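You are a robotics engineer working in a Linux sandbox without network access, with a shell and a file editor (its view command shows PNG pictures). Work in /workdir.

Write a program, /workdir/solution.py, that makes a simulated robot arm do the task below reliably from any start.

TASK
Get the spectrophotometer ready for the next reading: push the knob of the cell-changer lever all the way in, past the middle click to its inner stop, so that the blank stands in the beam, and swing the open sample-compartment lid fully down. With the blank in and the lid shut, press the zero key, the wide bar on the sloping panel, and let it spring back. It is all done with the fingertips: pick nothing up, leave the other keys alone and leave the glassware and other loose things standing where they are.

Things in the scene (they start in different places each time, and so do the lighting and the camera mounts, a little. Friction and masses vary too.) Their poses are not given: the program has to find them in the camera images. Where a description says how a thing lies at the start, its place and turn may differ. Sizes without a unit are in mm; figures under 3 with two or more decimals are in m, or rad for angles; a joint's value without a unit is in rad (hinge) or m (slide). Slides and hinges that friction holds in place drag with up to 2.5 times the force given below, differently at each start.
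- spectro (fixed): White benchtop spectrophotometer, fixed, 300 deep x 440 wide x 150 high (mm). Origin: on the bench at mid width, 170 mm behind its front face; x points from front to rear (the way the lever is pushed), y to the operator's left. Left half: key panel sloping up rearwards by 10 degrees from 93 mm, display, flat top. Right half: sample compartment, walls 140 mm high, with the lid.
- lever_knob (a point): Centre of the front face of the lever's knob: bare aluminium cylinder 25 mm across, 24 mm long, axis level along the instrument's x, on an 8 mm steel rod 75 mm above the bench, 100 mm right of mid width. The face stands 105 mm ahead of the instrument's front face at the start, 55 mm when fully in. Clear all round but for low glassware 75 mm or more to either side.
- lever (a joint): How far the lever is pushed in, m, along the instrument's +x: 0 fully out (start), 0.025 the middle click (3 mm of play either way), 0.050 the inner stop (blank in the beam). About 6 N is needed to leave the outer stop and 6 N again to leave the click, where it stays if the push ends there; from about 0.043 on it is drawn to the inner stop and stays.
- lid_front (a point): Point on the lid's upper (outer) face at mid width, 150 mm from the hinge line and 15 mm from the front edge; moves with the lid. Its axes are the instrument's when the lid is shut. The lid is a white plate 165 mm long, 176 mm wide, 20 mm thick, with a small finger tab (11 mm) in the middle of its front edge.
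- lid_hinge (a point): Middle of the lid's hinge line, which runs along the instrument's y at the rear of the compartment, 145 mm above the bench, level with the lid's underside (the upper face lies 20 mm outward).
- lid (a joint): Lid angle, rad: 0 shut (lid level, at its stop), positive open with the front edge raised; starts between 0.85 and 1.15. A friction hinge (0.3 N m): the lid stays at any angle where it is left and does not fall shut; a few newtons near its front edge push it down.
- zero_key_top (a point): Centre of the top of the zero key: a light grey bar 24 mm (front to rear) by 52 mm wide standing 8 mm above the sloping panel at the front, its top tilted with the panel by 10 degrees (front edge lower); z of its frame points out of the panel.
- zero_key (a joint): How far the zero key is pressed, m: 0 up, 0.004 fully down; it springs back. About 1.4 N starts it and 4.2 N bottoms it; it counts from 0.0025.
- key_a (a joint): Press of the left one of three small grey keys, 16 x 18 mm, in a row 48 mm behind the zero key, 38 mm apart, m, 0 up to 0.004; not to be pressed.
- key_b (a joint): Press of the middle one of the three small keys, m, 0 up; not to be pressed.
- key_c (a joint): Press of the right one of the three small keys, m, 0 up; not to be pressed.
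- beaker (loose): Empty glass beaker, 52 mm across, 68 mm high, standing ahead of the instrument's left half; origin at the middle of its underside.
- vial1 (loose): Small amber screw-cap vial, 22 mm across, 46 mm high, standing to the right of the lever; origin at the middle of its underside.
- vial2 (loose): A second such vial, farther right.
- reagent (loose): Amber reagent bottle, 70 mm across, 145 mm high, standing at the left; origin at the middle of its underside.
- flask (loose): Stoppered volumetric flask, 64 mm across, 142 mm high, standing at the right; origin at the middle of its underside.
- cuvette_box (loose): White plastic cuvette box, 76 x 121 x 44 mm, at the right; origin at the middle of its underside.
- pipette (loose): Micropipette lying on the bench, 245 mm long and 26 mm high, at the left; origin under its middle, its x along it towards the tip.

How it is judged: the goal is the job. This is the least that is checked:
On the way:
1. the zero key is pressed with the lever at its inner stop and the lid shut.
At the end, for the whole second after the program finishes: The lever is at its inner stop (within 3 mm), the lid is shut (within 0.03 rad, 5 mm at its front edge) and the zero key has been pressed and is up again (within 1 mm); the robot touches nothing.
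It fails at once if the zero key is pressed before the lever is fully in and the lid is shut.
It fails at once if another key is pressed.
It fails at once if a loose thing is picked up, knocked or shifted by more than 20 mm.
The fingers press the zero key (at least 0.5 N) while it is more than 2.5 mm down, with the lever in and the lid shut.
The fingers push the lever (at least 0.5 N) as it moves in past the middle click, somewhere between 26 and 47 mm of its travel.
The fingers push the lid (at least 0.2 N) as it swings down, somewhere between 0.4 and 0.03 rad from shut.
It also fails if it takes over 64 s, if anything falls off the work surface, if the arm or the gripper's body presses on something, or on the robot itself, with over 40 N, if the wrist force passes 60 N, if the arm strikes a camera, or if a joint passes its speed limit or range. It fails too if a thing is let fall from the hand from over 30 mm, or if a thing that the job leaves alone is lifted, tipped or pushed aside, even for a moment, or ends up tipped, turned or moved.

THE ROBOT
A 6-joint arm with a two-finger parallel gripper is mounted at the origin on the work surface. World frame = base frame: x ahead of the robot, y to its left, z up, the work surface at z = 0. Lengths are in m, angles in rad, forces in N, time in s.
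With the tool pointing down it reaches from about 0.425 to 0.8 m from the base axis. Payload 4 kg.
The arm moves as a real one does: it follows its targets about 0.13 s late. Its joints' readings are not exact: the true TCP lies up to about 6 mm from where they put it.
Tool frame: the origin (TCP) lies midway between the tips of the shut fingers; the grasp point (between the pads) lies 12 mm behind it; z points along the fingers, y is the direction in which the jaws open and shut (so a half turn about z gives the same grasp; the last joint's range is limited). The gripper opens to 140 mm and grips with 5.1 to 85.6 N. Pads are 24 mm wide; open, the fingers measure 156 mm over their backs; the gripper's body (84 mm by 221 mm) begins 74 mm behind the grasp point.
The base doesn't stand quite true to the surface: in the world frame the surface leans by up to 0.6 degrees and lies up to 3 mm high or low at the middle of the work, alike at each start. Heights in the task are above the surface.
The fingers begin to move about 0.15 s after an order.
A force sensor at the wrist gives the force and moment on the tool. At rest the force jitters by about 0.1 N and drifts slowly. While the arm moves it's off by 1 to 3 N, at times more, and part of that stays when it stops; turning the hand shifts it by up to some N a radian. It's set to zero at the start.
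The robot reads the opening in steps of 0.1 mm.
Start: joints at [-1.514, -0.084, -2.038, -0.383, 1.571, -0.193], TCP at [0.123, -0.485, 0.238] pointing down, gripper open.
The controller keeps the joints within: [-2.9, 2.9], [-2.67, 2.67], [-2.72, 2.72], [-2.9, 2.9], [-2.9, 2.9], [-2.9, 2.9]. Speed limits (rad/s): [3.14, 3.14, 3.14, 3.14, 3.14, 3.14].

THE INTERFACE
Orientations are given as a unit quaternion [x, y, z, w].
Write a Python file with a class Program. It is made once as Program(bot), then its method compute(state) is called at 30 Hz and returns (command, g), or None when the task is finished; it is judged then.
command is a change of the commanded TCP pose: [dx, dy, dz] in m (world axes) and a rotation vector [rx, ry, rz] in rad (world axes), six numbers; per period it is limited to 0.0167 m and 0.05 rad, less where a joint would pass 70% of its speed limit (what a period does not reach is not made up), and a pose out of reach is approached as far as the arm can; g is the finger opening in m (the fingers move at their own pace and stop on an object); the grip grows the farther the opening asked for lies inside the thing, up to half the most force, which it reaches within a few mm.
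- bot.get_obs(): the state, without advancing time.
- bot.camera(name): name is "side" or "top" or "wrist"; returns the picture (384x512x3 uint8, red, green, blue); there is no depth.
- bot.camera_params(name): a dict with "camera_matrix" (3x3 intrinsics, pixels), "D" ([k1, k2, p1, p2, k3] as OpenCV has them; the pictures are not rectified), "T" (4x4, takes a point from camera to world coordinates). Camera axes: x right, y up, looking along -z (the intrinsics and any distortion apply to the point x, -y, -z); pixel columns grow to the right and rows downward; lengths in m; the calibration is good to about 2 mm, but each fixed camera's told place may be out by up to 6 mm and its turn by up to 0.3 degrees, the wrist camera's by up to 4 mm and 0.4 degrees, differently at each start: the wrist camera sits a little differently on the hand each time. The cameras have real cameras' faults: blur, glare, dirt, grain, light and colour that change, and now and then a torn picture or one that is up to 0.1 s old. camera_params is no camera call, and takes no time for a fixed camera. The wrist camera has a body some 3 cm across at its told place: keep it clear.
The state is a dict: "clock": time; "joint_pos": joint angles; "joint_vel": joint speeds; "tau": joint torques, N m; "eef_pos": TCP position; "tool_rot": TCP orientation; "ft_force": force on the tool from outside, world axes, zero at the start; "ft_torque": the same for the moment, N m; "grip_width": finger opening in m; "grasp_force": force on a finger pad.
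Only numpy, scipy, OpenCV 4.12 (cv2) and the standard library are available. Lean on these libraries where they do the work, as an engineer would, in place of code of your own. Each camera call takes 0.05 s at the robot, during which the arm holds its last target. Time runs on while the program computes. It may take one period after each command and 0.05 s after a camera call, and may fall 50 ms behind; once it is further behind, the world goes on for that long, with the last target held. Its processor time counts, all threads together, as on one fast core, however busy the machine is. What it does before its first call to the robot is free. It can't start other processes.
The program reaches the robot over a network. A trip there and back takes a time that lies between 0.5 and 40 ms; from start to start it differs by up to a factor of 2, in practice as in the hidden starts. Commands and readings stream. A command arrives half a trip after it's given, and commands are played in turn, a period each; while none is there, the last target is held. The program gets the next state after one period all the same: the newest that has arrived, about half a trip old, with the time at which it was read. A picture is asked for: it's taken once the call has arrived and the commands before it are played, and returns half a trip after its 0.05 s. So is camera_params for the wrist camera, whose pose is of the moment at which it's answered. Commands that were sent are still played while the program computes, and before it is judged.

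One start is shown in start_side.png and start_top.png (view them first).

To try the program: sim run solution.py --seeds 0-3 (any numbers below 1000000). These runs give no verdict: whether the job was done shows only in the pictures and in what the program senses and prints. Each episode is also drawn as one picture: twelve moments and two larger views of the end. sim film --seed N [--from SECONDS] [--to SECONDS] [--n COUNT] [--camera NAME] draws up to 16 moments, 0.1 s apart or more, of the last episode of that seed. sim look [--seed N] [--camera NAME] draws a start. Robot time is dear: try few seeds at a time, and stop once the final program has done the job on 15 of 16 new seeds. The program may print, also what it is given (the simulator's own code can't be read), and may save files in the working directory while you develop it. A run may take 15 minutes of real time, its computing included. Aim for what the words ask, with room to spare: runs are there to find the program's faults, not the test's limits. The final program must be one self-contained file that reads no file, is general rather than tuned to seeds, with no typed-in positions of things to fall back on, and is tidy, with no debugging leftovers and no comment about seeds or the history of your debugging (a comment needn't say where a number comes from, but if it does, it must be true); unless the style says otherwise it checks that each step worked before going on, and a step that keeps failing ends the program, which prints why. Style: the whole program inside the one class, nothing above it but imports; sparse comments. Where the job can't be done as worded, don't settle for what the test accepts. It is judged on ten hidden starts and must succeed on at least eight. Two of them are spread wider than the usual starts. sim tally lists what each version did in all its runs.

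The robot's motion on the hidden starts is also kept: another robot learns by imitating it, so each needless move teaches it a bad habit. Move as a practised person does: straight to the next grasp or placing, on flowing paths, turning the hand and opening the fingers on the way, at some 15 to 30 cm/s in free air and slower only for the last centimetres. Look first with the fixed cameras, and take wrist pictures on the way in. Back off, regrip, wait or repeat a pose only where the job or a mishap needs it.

View /workdir/start_side.png

View /workdir/start_top.png

```bash
cd /workdir; ls -la; sim --help; which sim python python3; python3 -c "import cv2,scipy,numpy;print(cv2.__version__,scipy.__version__,numpy.__version__)"; nproc
```

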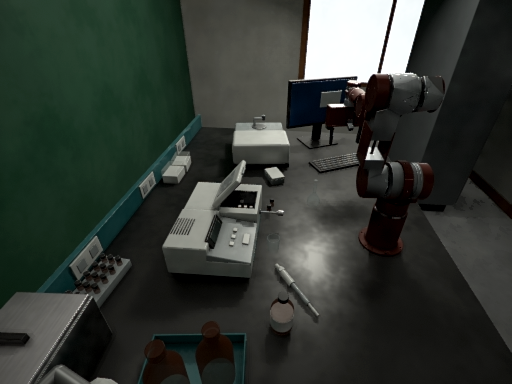

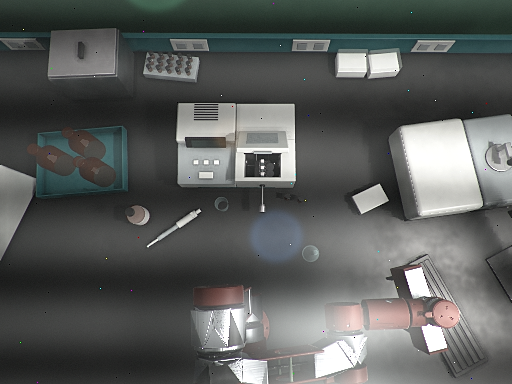

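```text
total 484
drwxr-xr-x  3 agent agent   4096 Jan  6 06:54 .
drwxr-xr-x 23 root  root    4096 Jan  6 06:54 ..
drwxr-xr-x  2 agent agent   4096 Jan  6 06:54 pics
-rw-r--r--  1 agent agent 212720 Jan  1  1970 start_side.png
-rw-r--r--  1 agent agent 269686 Jan  1  1970 start_top.png
usage: sim [-h] {run,look,film,tally} ...

positional arguments:
  {run,look,film,tally}

options:
  -h, --help            show this help message and exit
/bin/sim
/bin/python
/bin/python3
4.12.0 1.16.1 2.3.5
4
```

```bash
cd /workdir; sim run --help; sim look --help; sim film --help; sim tally --help; ls pics; python3 -c "
import cv2
a=cv2.imread('start_top.png');b=cv2.imread('start_side.png');print(a.shape)
a=cv2.resize(a[90:230,160:320],None,fx=6,fy=6,interpolation=cv2.INTER_CUBIC)
b=cv2.resize(b[150:290,150:310],None,fx=6,fy=6,interpolation=cv2.INTER_CUBIC)
cv2.imwrite('/tmp/z.png',cv2.hconcat([a,b]))"; python3 -c "import matplotlib"
```

View /tmp/z.png

```text
usage: sim run [-h] [--seeds SEEDS] [--film] program

positional arguments:
  program

options:
  -h, --help     show this help message and exit
  --seeds SEEDS
  --film
usage: sim look [-h] [--seed SEED] [--camera CAMERA]

options:
  -h, --help       show this help message and exit
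  --seed SEED
  --camera CAMERA
usage: sim film [-h] [--seed SEED] [--from START] [--to STOP] [--n N]
                [--camera CAMERA]

options:
  -h, --help       show this help message and exit
  --seed SEED
  --from START
  --to STOP
  --n N
  --camera CAMERA
usage: sim tally [-h] [program]

positional arguments:
  program

options:
  -h, --help  show this help message and exit
(384, 512, 3)
Traceback (most recent call last):
  File "<string>", line 1, in <module>
    import matplotlib
ModuleNotFoundError: No module named 'matplotlib'
```

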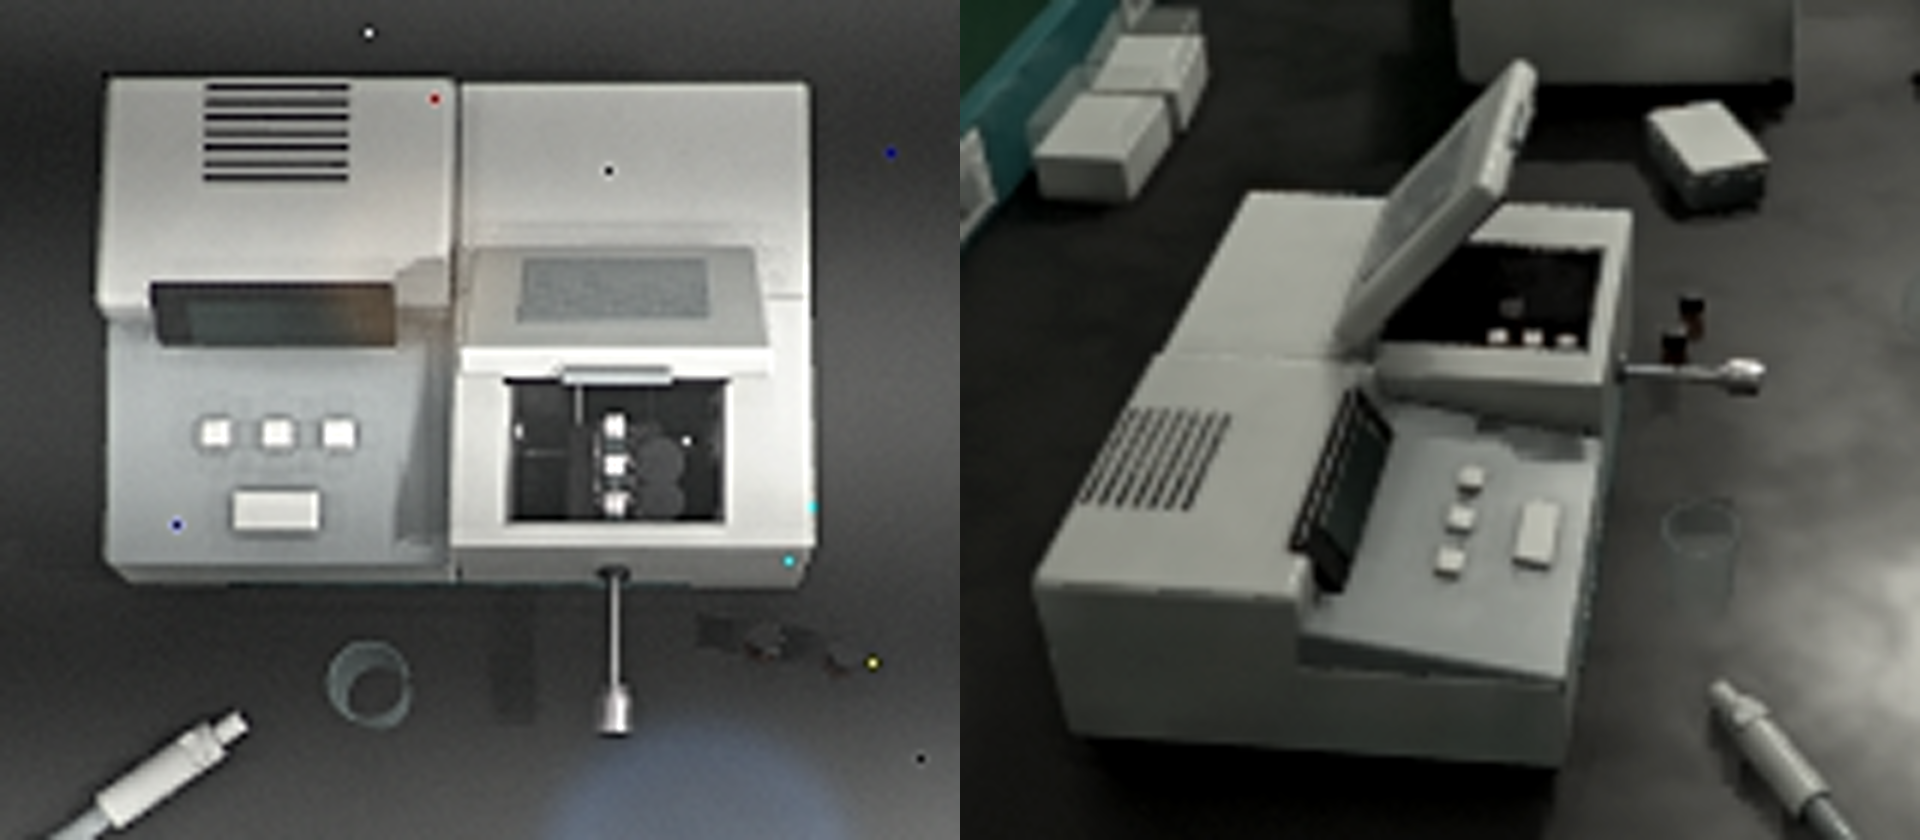

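```bash
cd /workdir; mkdir -p data; cat > probe.py <<'E'
import numpy as np, pickle, time, os
class Program:
    def __init__(s,bot):
        s.bot=bot
    def compute(s,st):
        b=s.bot; d={'st':st}
        for n in ('top','side','wrist'):
            d[n]=[b.camera(n) for _ in range(2)]; d[n+'_p']=b.camera_params(n)
        k=len([f for f in os.listdir('/workdir/data') if f.startswith('p')])
        pickle.dump(d,open('/workdir/data/p%02d_%d.pk'%(k,int(time.time()*1000)%100000),'wb'))
        np.set_printoptions(precision=4,suppress=True)
        print(st)
        for n in ('top','side','wrist'): print(n,d[n+'_p'])
        return None
E
time sim run probe.py --seeds 0-1; ls data pics; sim look --seed 2; sim look --seed 2 --camera wrist
```

```text
seed 0: ran (1.74 s)
  peaks (forces smoothed over 0.04 s; joint_speed as a share of its limit): {'wrist_N': 0.07, 'joint_speed': 0.0}
  printed:
    {'clock': 0.0, 'joint_pos': array([-1.5146, -0.0838, -2.038 , -0.3785,  1.5708, -0.1926]), 'joint_vel': array([-0.0008, -0.0004, -0.0001,  0.0003, -0.0009,  0.0001]), 'tau': array([  0.1979, -25.8067,  27.7629,  -6.1618,   0.0069,   0.0065]), 'eef_pos': array([ 0.123 , -0.4833,  0.2374]), 'tool_rot': array([ 0.7894, -0.6139, -0.0016, -0.0018]), 'ft_force': array([0., 0., 0.]), 'ft_torque': array([-0.    , -0.0005,  0.0003]), 'grasp_force': 0.0, 'grip_width': 0.140481}
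    top {'camera_matrix': array([[368.656,   0.   , 255.5  ],
           [  0.   , 368.656, 191.5  ],
           [  0.   ,   0.   ,   1.   ]]), 'D': array([-0.,  0.,  0.,  0.,  0.]), 'T': array([[-0.0239,  0.9794, -0.2006,  0.2451],
           [-0.9997, -0.0238,  0.0028, -0.0527],
           [-0.0021,  0.2006,  0.9797,  1.4078],
           [ 0.    ,  0.    ,  0.    ,  1.    ]])}
    side {'camera_matrix': array([[277.776 ,   0.    , 269.6547],
           [  0.    , 277.776 , 194.4707],
           [  0.    ,   0.    ,   1.    ]]), 'D': array([0., 0., 0., 0., 0.]), 'T': array([[-0.9969,  0.0627, -0.0477,  0.4438],
           [-0.0746, -0.5548,  0.8286,  0.8944],
           [ 0.0255,  0.8296,  0.5578,  0.8145],
           [ 0.    ,  0.    ,  0.    ,  1.    ]])}
    wrist {'camera_matrix': array([[313.736,   0.   , 259.036],
           [  0.   , 313.296, 194.924],
           [  0.   ,   0.   ,   1.   ]]), 'D': array([-0.0523,  0.0581, -0.0001,  0.0014, -0.0194]), 'T': array([[-0.9694,  0.2386,  0.0579,  0.1197],
           [-0.2455, -0.9417, -0.23  , -0.5558],
           [-0.0003, -0.2372,  0.9715,  0.4188],
           [ 0.    ,  0.    ,  0.    ,  1.    ]])}
seed 1: ran (1.79 s)
  peaks (forces smoothed over 0.04 s; joint_speed as a share of its limit): {'wrist_N': 0.07, 'joint_speed': 0.0}
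  printed:
    {'clock': 0.0, 'joint_pos': array([-1.5145, -0.0838, -2.038 , -0.3785,  1.5708, -0.1925]), 'joint_vel': array([-0.0012, -0.    , -0.0001,  0.0006,  0.0004,  0.0007]), 'tau': array([  0.2014, -25.8281,  27.7709,  -6.1594,   0.0249,   0.0152]), 'eef_pos': array([ 0.123 , -0.4833,  0.2374]), 'tool_rot': array([ 0.7894, -0.6139, -0.0016, -0.0018]), 'ft_force': array([0., 0., 0.]), 'ft_torque': array([0.0061, 0.0041, 0.0023]), 'grasp_force': 0.0, 'grip_width': 0.140481}
    top {'camera_matrix': array([[368.656,   0.   , 255.5  ],
           [  0.   , 368.656, 191.5  ],
           [  0.   ,   0.   ,   1.   ]]), 'D': array([-0.,  0.,  0.,  0.,  0.]), 'T': array([[-0.0384,  0.9775, -0.2076,  0.2278],
           [-0.9992, -0.0394, -0.0011, -0.0421],
           [-0.0093,  0.2074,  0.9782,  1.429 ],
           [ 0.    ,  0.    ,  0.    ,  1.    ]])}
    side {'camera_matrix': array([[277.776 ,   0.    , 269.6547],
           [  0.    , 277.776 , 194.4707],
           [  0.    ,   0.    ,   1.    ]]), 'D': array([0., 0., 0., 0., 0.]), 'T': array([[-0.9989,  0.0182, -0.044 ,  0.4435],
           [-0.0466, -0.5642,  0.8243,  0.9088],
           [-0.0098,  0.8254,  0.5644,  0.8289],
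           [ 0.    ,  0.    ,  0.    ,  1.    ]])}
    wrist {'camera_matrix': array([[313.736,   0.   , 259.036],
           [  0.   , 313.296, 194.924],
           [  0.   ,   0.   ,   1.   ]]), 'D': array([-0.0523,  0.0581, -0.0001,  0.0014, -0.0194]), 'T': array([[-0.9694,  0.2386,  0.0579,  0.1197],
           [-0.2455, -0.9417, -0.23  , -0.5558],
           [-0.0003, -0.2372,  0.9715,  0.4188],
           [ 0.    ,  0.    ,  0.    ,  1.    ]])}
2 run
data:
p00_84699.pk
p01_84902.pk

pics:
picture: /workdir/pics/look_1.png
picture: /workdir/pics/look_2.png

real	0m4.417s
user	0m0.029s
sys	0m0.000s
```

```bash
cd /workdir; sed -i '/print(/d' probe.py; sim run probe.py --seeds 2-11 | grep -c ran; ls data pics; python3 -c "
import cv2,pickle,glob,numpy as np
D=[pickle.load(open(f,'rb')) for f in sorted(glob.glob('data/p*'))]
for n in ('top','side'):
  im=[d[n][0][:,:,::-1] for d in D]
  cv2.imwrite('/tmp/%s.png'%n,np.vstack([np.hstack(im[i:i+4]) for i in (0,4,8)]))
"
```

View /tmp/top.png

View /tmp/side.png

View /workdir/pics/look_2.png

```text
10
data:
p00_84699.pk
p01_84902.pk
p02_3561.pk
p03_4121.pk
p04_4168.pk
p05_4174.pk
p06_8843.pk
p07_9291.pk
p08_9337.pk
p09_9637.pk
p10_12954.pk
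p11_13376.pk

pics:
look_1.png
look_2.png
```

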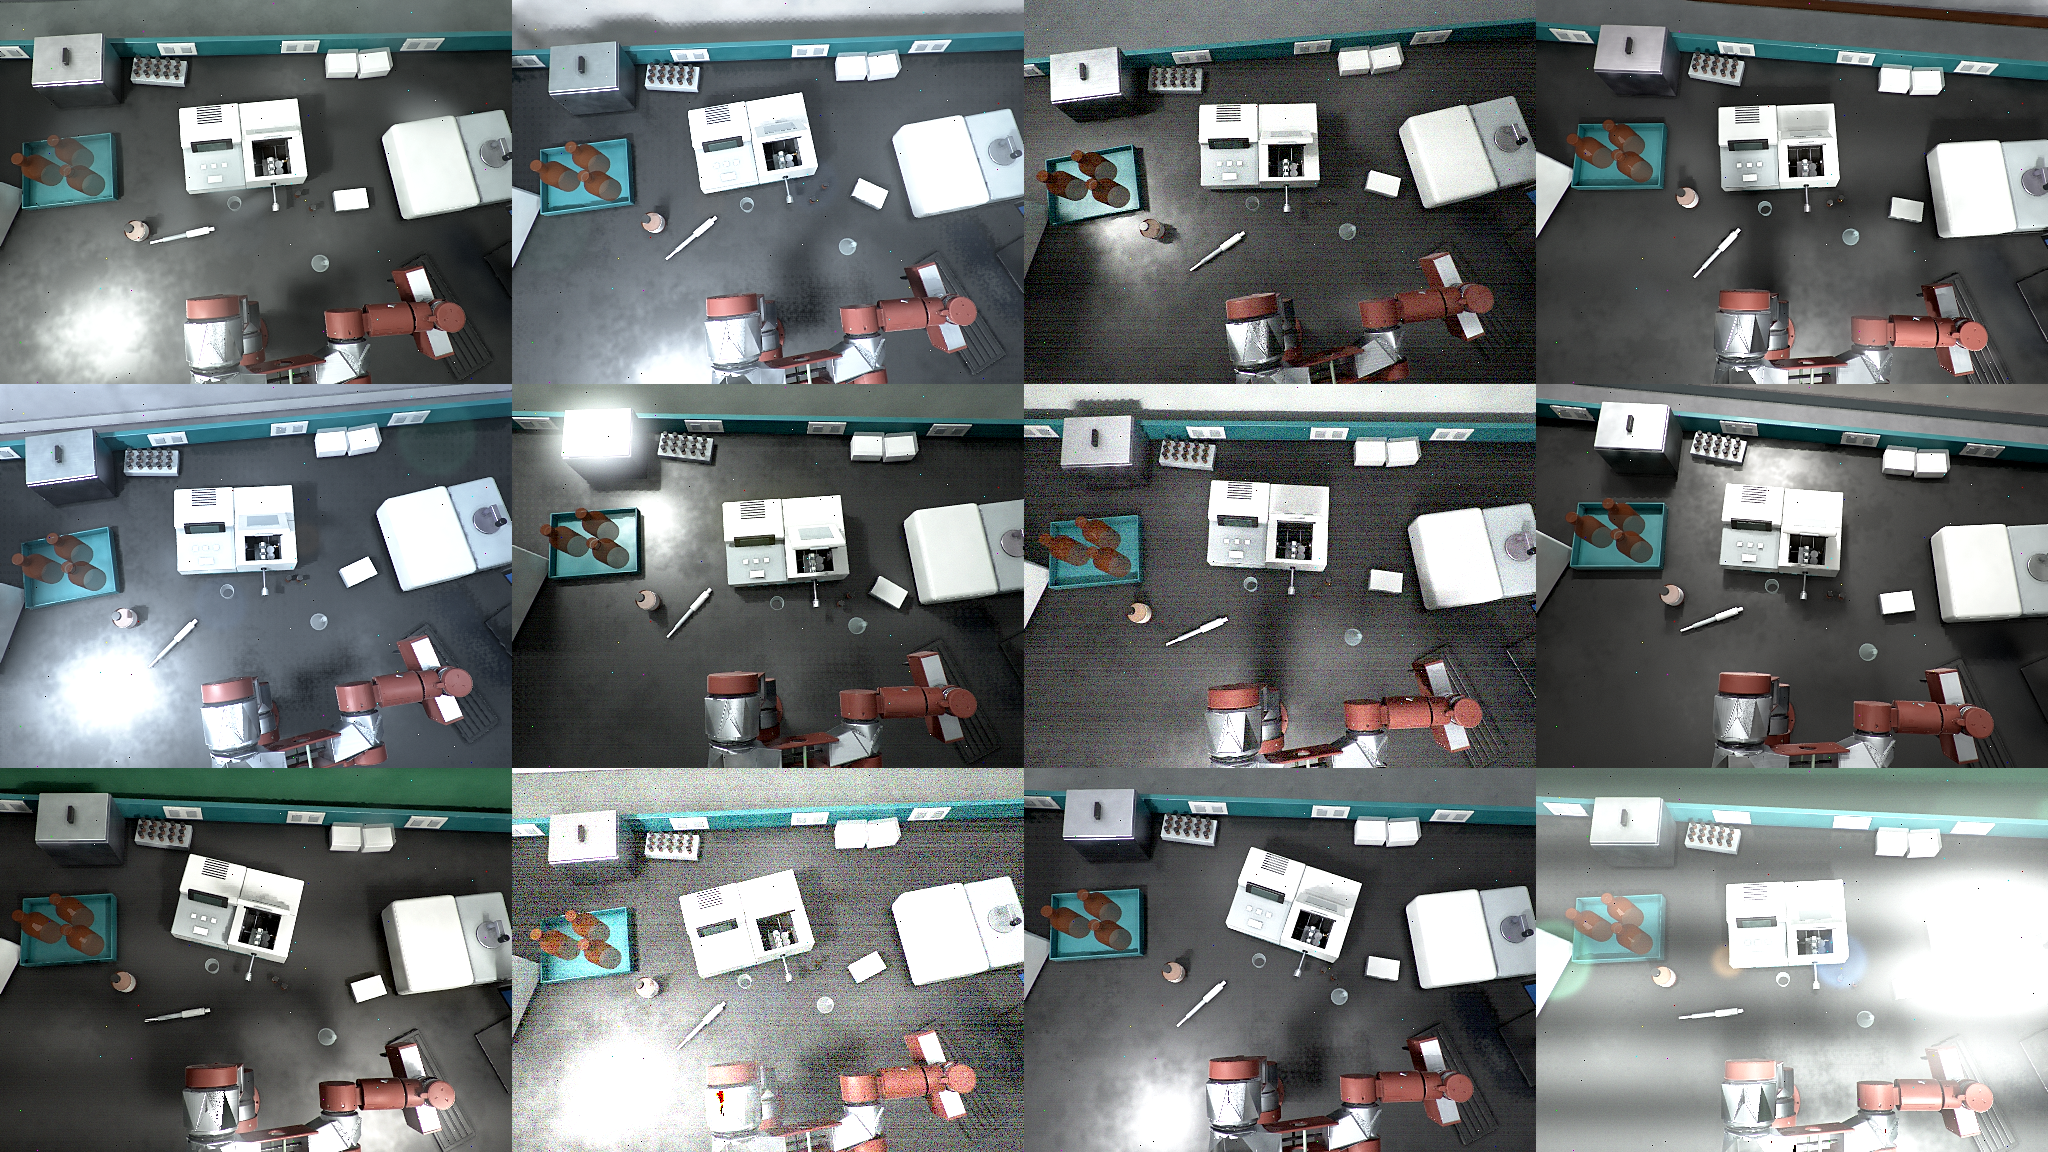

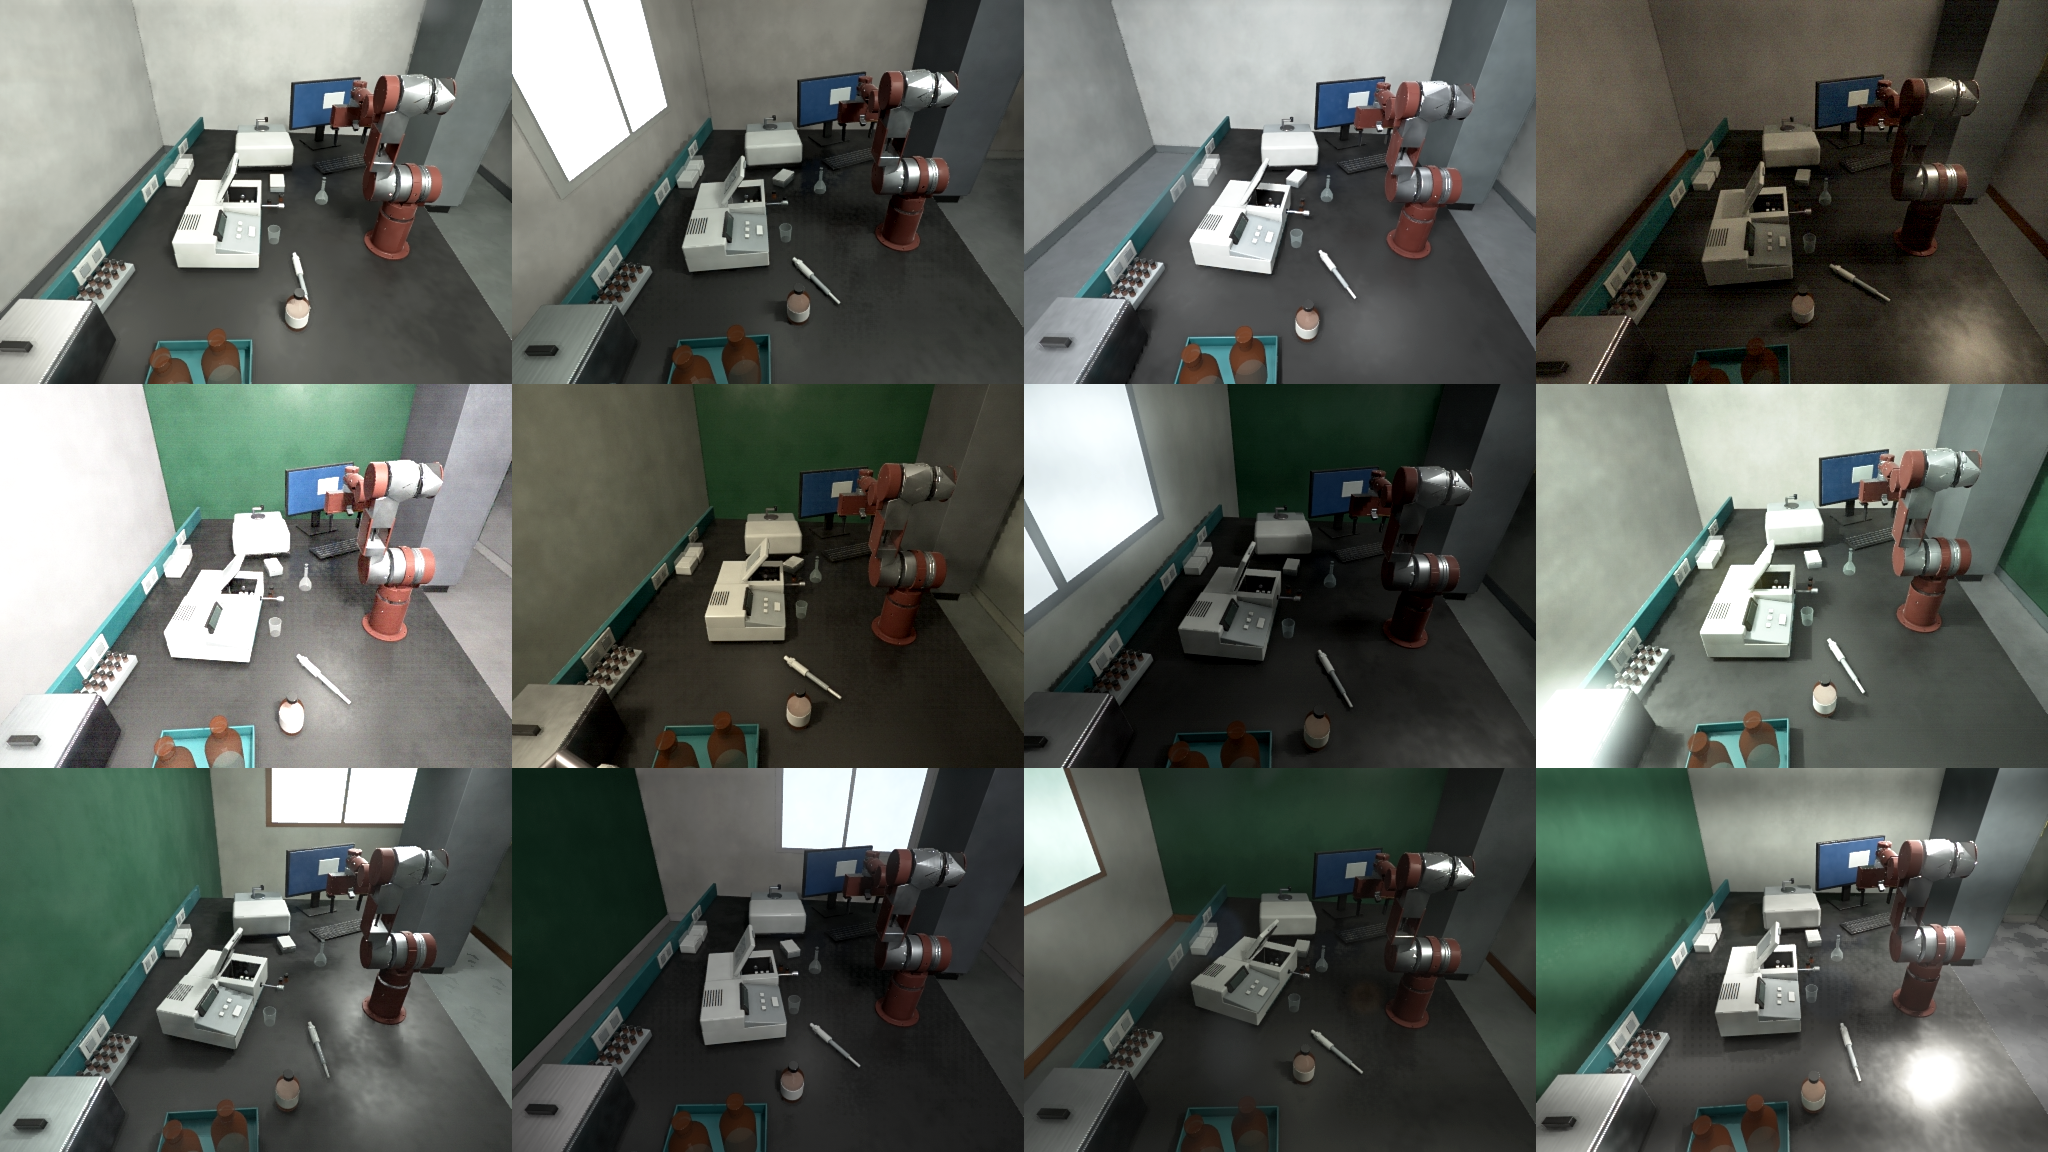

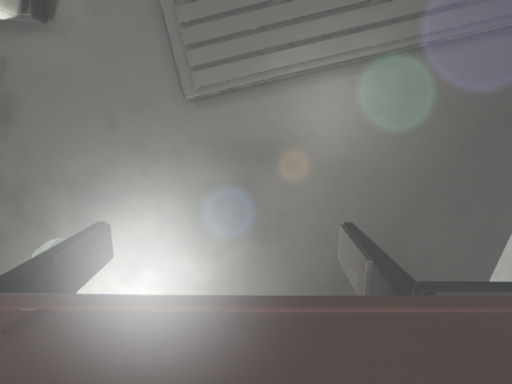

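```bash
cd /workdir; cat > survey.py <<'E'
import numpy as np, pickle
from scipy.spatial.transform import Rotation as R
class Program:
    def __init__(s,bot):
        s.bot=bot; s.g=s.run(); s.log=[]; s.pics=[]
    def compute(s,st):
        s.st=st; s.log.append((st,getattr(s,'p',None)))
        c=next(s.g,None)
        if c is None:
            pickle.dump((s.log,s.pics),open('/workdir/data/survey.pk','wb')); return None
        return c,0.0
    def go(s,p,yaw,pitch,T):
        r=R.from_euler('z',yaw)*R.from_euler('y',pitch)*R.from_quat([1,0,0,0])
        d=np.r_[np.array(p)-s.p,(r*s.r.inv()).as_rotvec()]
        u=np.linspace(0,1,int(T*30)+1); u=u**3*(10-15*u+6*u*u)
        for k in np.diff(u):
            s.p=s.p+d[:3]*k
            yield d*k
        s.r=r
        for _ in range(12): yield np.zeros(6)
        s.snap('wrist')
    def snap(s,n):
        s.pics.append((n,s.bot.camera(n),s.bot.camera_params(n),s.st))
    def run(s):
        s.p=s.st['eef_pos'].copy(); s.r=R.from_quat(s.st['tool_rot'])
        s.snap('top'); s.snap('side')
        yield from s.go([.42,-.28,.33],-.5,0,2.2)
        yield from s.go([.45,-.1,.33],0,0,1.5)
        s.snap('top'); s.snap('side')
        yield from s.go([.43,-.1,.2],0,-.2,1.5)
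        yield from s.go([.47,.1,.22],0,-.3,1.5)
        yield from s.go([.56,.11,.22],0,0,1.3)
        s.snap('top'); s.snap('side')
        yield from s.go([.62,.13,.38],0,0,1.5)
        yield from s.go([.66,-.1,.38],0,0,1.5)
        yield from s.go([.55,-.3,.38],.7,-.35,2)
        yield from s.go([.55,.25,.38],-.7,-.35,3)
E
sim run survey.py --seeds 0; python3 -c "
import cv2,pickle,numpy as np
log,pics=pickle.load(open('data/survey.pk','rb'))
im=[p[1][:,:,::-1] for p in pics]
while len(im)%4: im.append(im[0]*0)
cv2.imwrite('/tmp/z.png',np.vstack([np.hstack(im[i:i+4]) for i in range(0,len(im),4)]))
np.set_printoptions(precision=4,suppress=True,linewidth=150)
for p in pics: print(p[0],p[3]['eef_pos'],p[3]['joint_pos'],p[3]['ft_force'])
"
```

View /tmp/z.png

```text
seed 0: ran (22.12 s)
  peaks (forces smoothed over 0.04 s; joint_speed as a share of its limit): {'wrist_N': 0.99, 'joint_speed': 0.53}
seed 0 drawn, picture: /workdir/pics/film_13_0.png
1 run
top [ 0.123  -0.4833  0.2374] [-1.5146 -0.0838 -2.038  -0.3785  1.5708 -0.1926] [0. 0. 0.]
side [ 0.123  -0.4833  0.2374] [-1.5146 -0.0838 -2.038  -0.3785  1.5708 -0.1926] [0. 0. 0.]
wrist [ 0.4199 -0.2814  0.3311] [-0.781  -0.1396 -1.7857 -0.08    1.5713 -0.2805] [-5.2697 -1.0548 -0.3849]
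wrist [ 0.45   -0.1016  0.3312] [-0.4315 -0.2879 -1.902  -0.0481  1.5719 -0.4309] [-7.057  -3.698  -0.2367]
top [ 0.45   -0.1016  0.3312] [-0.4315 -0.2879 -1.902  -0.0481  1.5719 -0.4309] [-7.057  -3.698  -0.2367]
side [ 0.45   -0.1016  0.3312] [-0.4315 -0.2879 -1.902  -0.0481  1.5719 -0.4309] [-7.057  -3.698  -0.2367]
wrist [ 0.4303 -0.1013  0.2015] [-0.5091 -0.3095 -2.5185 -0.8187  1.6692 -0.5003] [-6.6746 -3.6573 -0.9175]
wrist [0.4701 0.0984 0.2211] [ 0.0078 -0.1754 -2.4855 -1.0441  1.5673  0.008 ] [-6.7069 -3.7485 -1.7714]
wrist [0.5599 0.1088 0.2204] [ 0.0239  0.1627 -1.8467 -0.4421  1.5696  0.0238] [-6.9551 -4.02    0.2175]
top [0.5599 0.1088 0.2204] [ 0.0239  0.1627 -1.8467 -0.4421  1.5696  0.0238] [-6.9551 -4.02    0.2175]
side [0.5599 0.1088 0.2204] [ 0.0239  0.1627 -1.8467 -0.4421  1.5696  0.0238] [-6.9551 -4.02    0.2175]
wrist [0.62   0.1287 0.3811] [ 0.0535  0.2793 -1.1773  0.1097  1.5697  0.0535] [-7.1365 -3.6885  0.0934]
wrist [ 0.6602 -0.1006  0.3813] [-0.2953  0.4022 -1.0123  0.1513  1.5715 -0.2962] [-7.3367 -3.7529  0.0197]
wrist [ 0.5502 -0.3011  0.3812] [-0.8017  0.1679 -1.3812 -0.005   1.9245 -1.4971] [-6.9285 -7.716  -1.815 ]
wrist [0.5501 0.2486 0.3811] [ 0.3997  0.086  -1.5743 -0.2553  1.2559  1.0737] [-3.5729 -0.661  -2.0354]
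```

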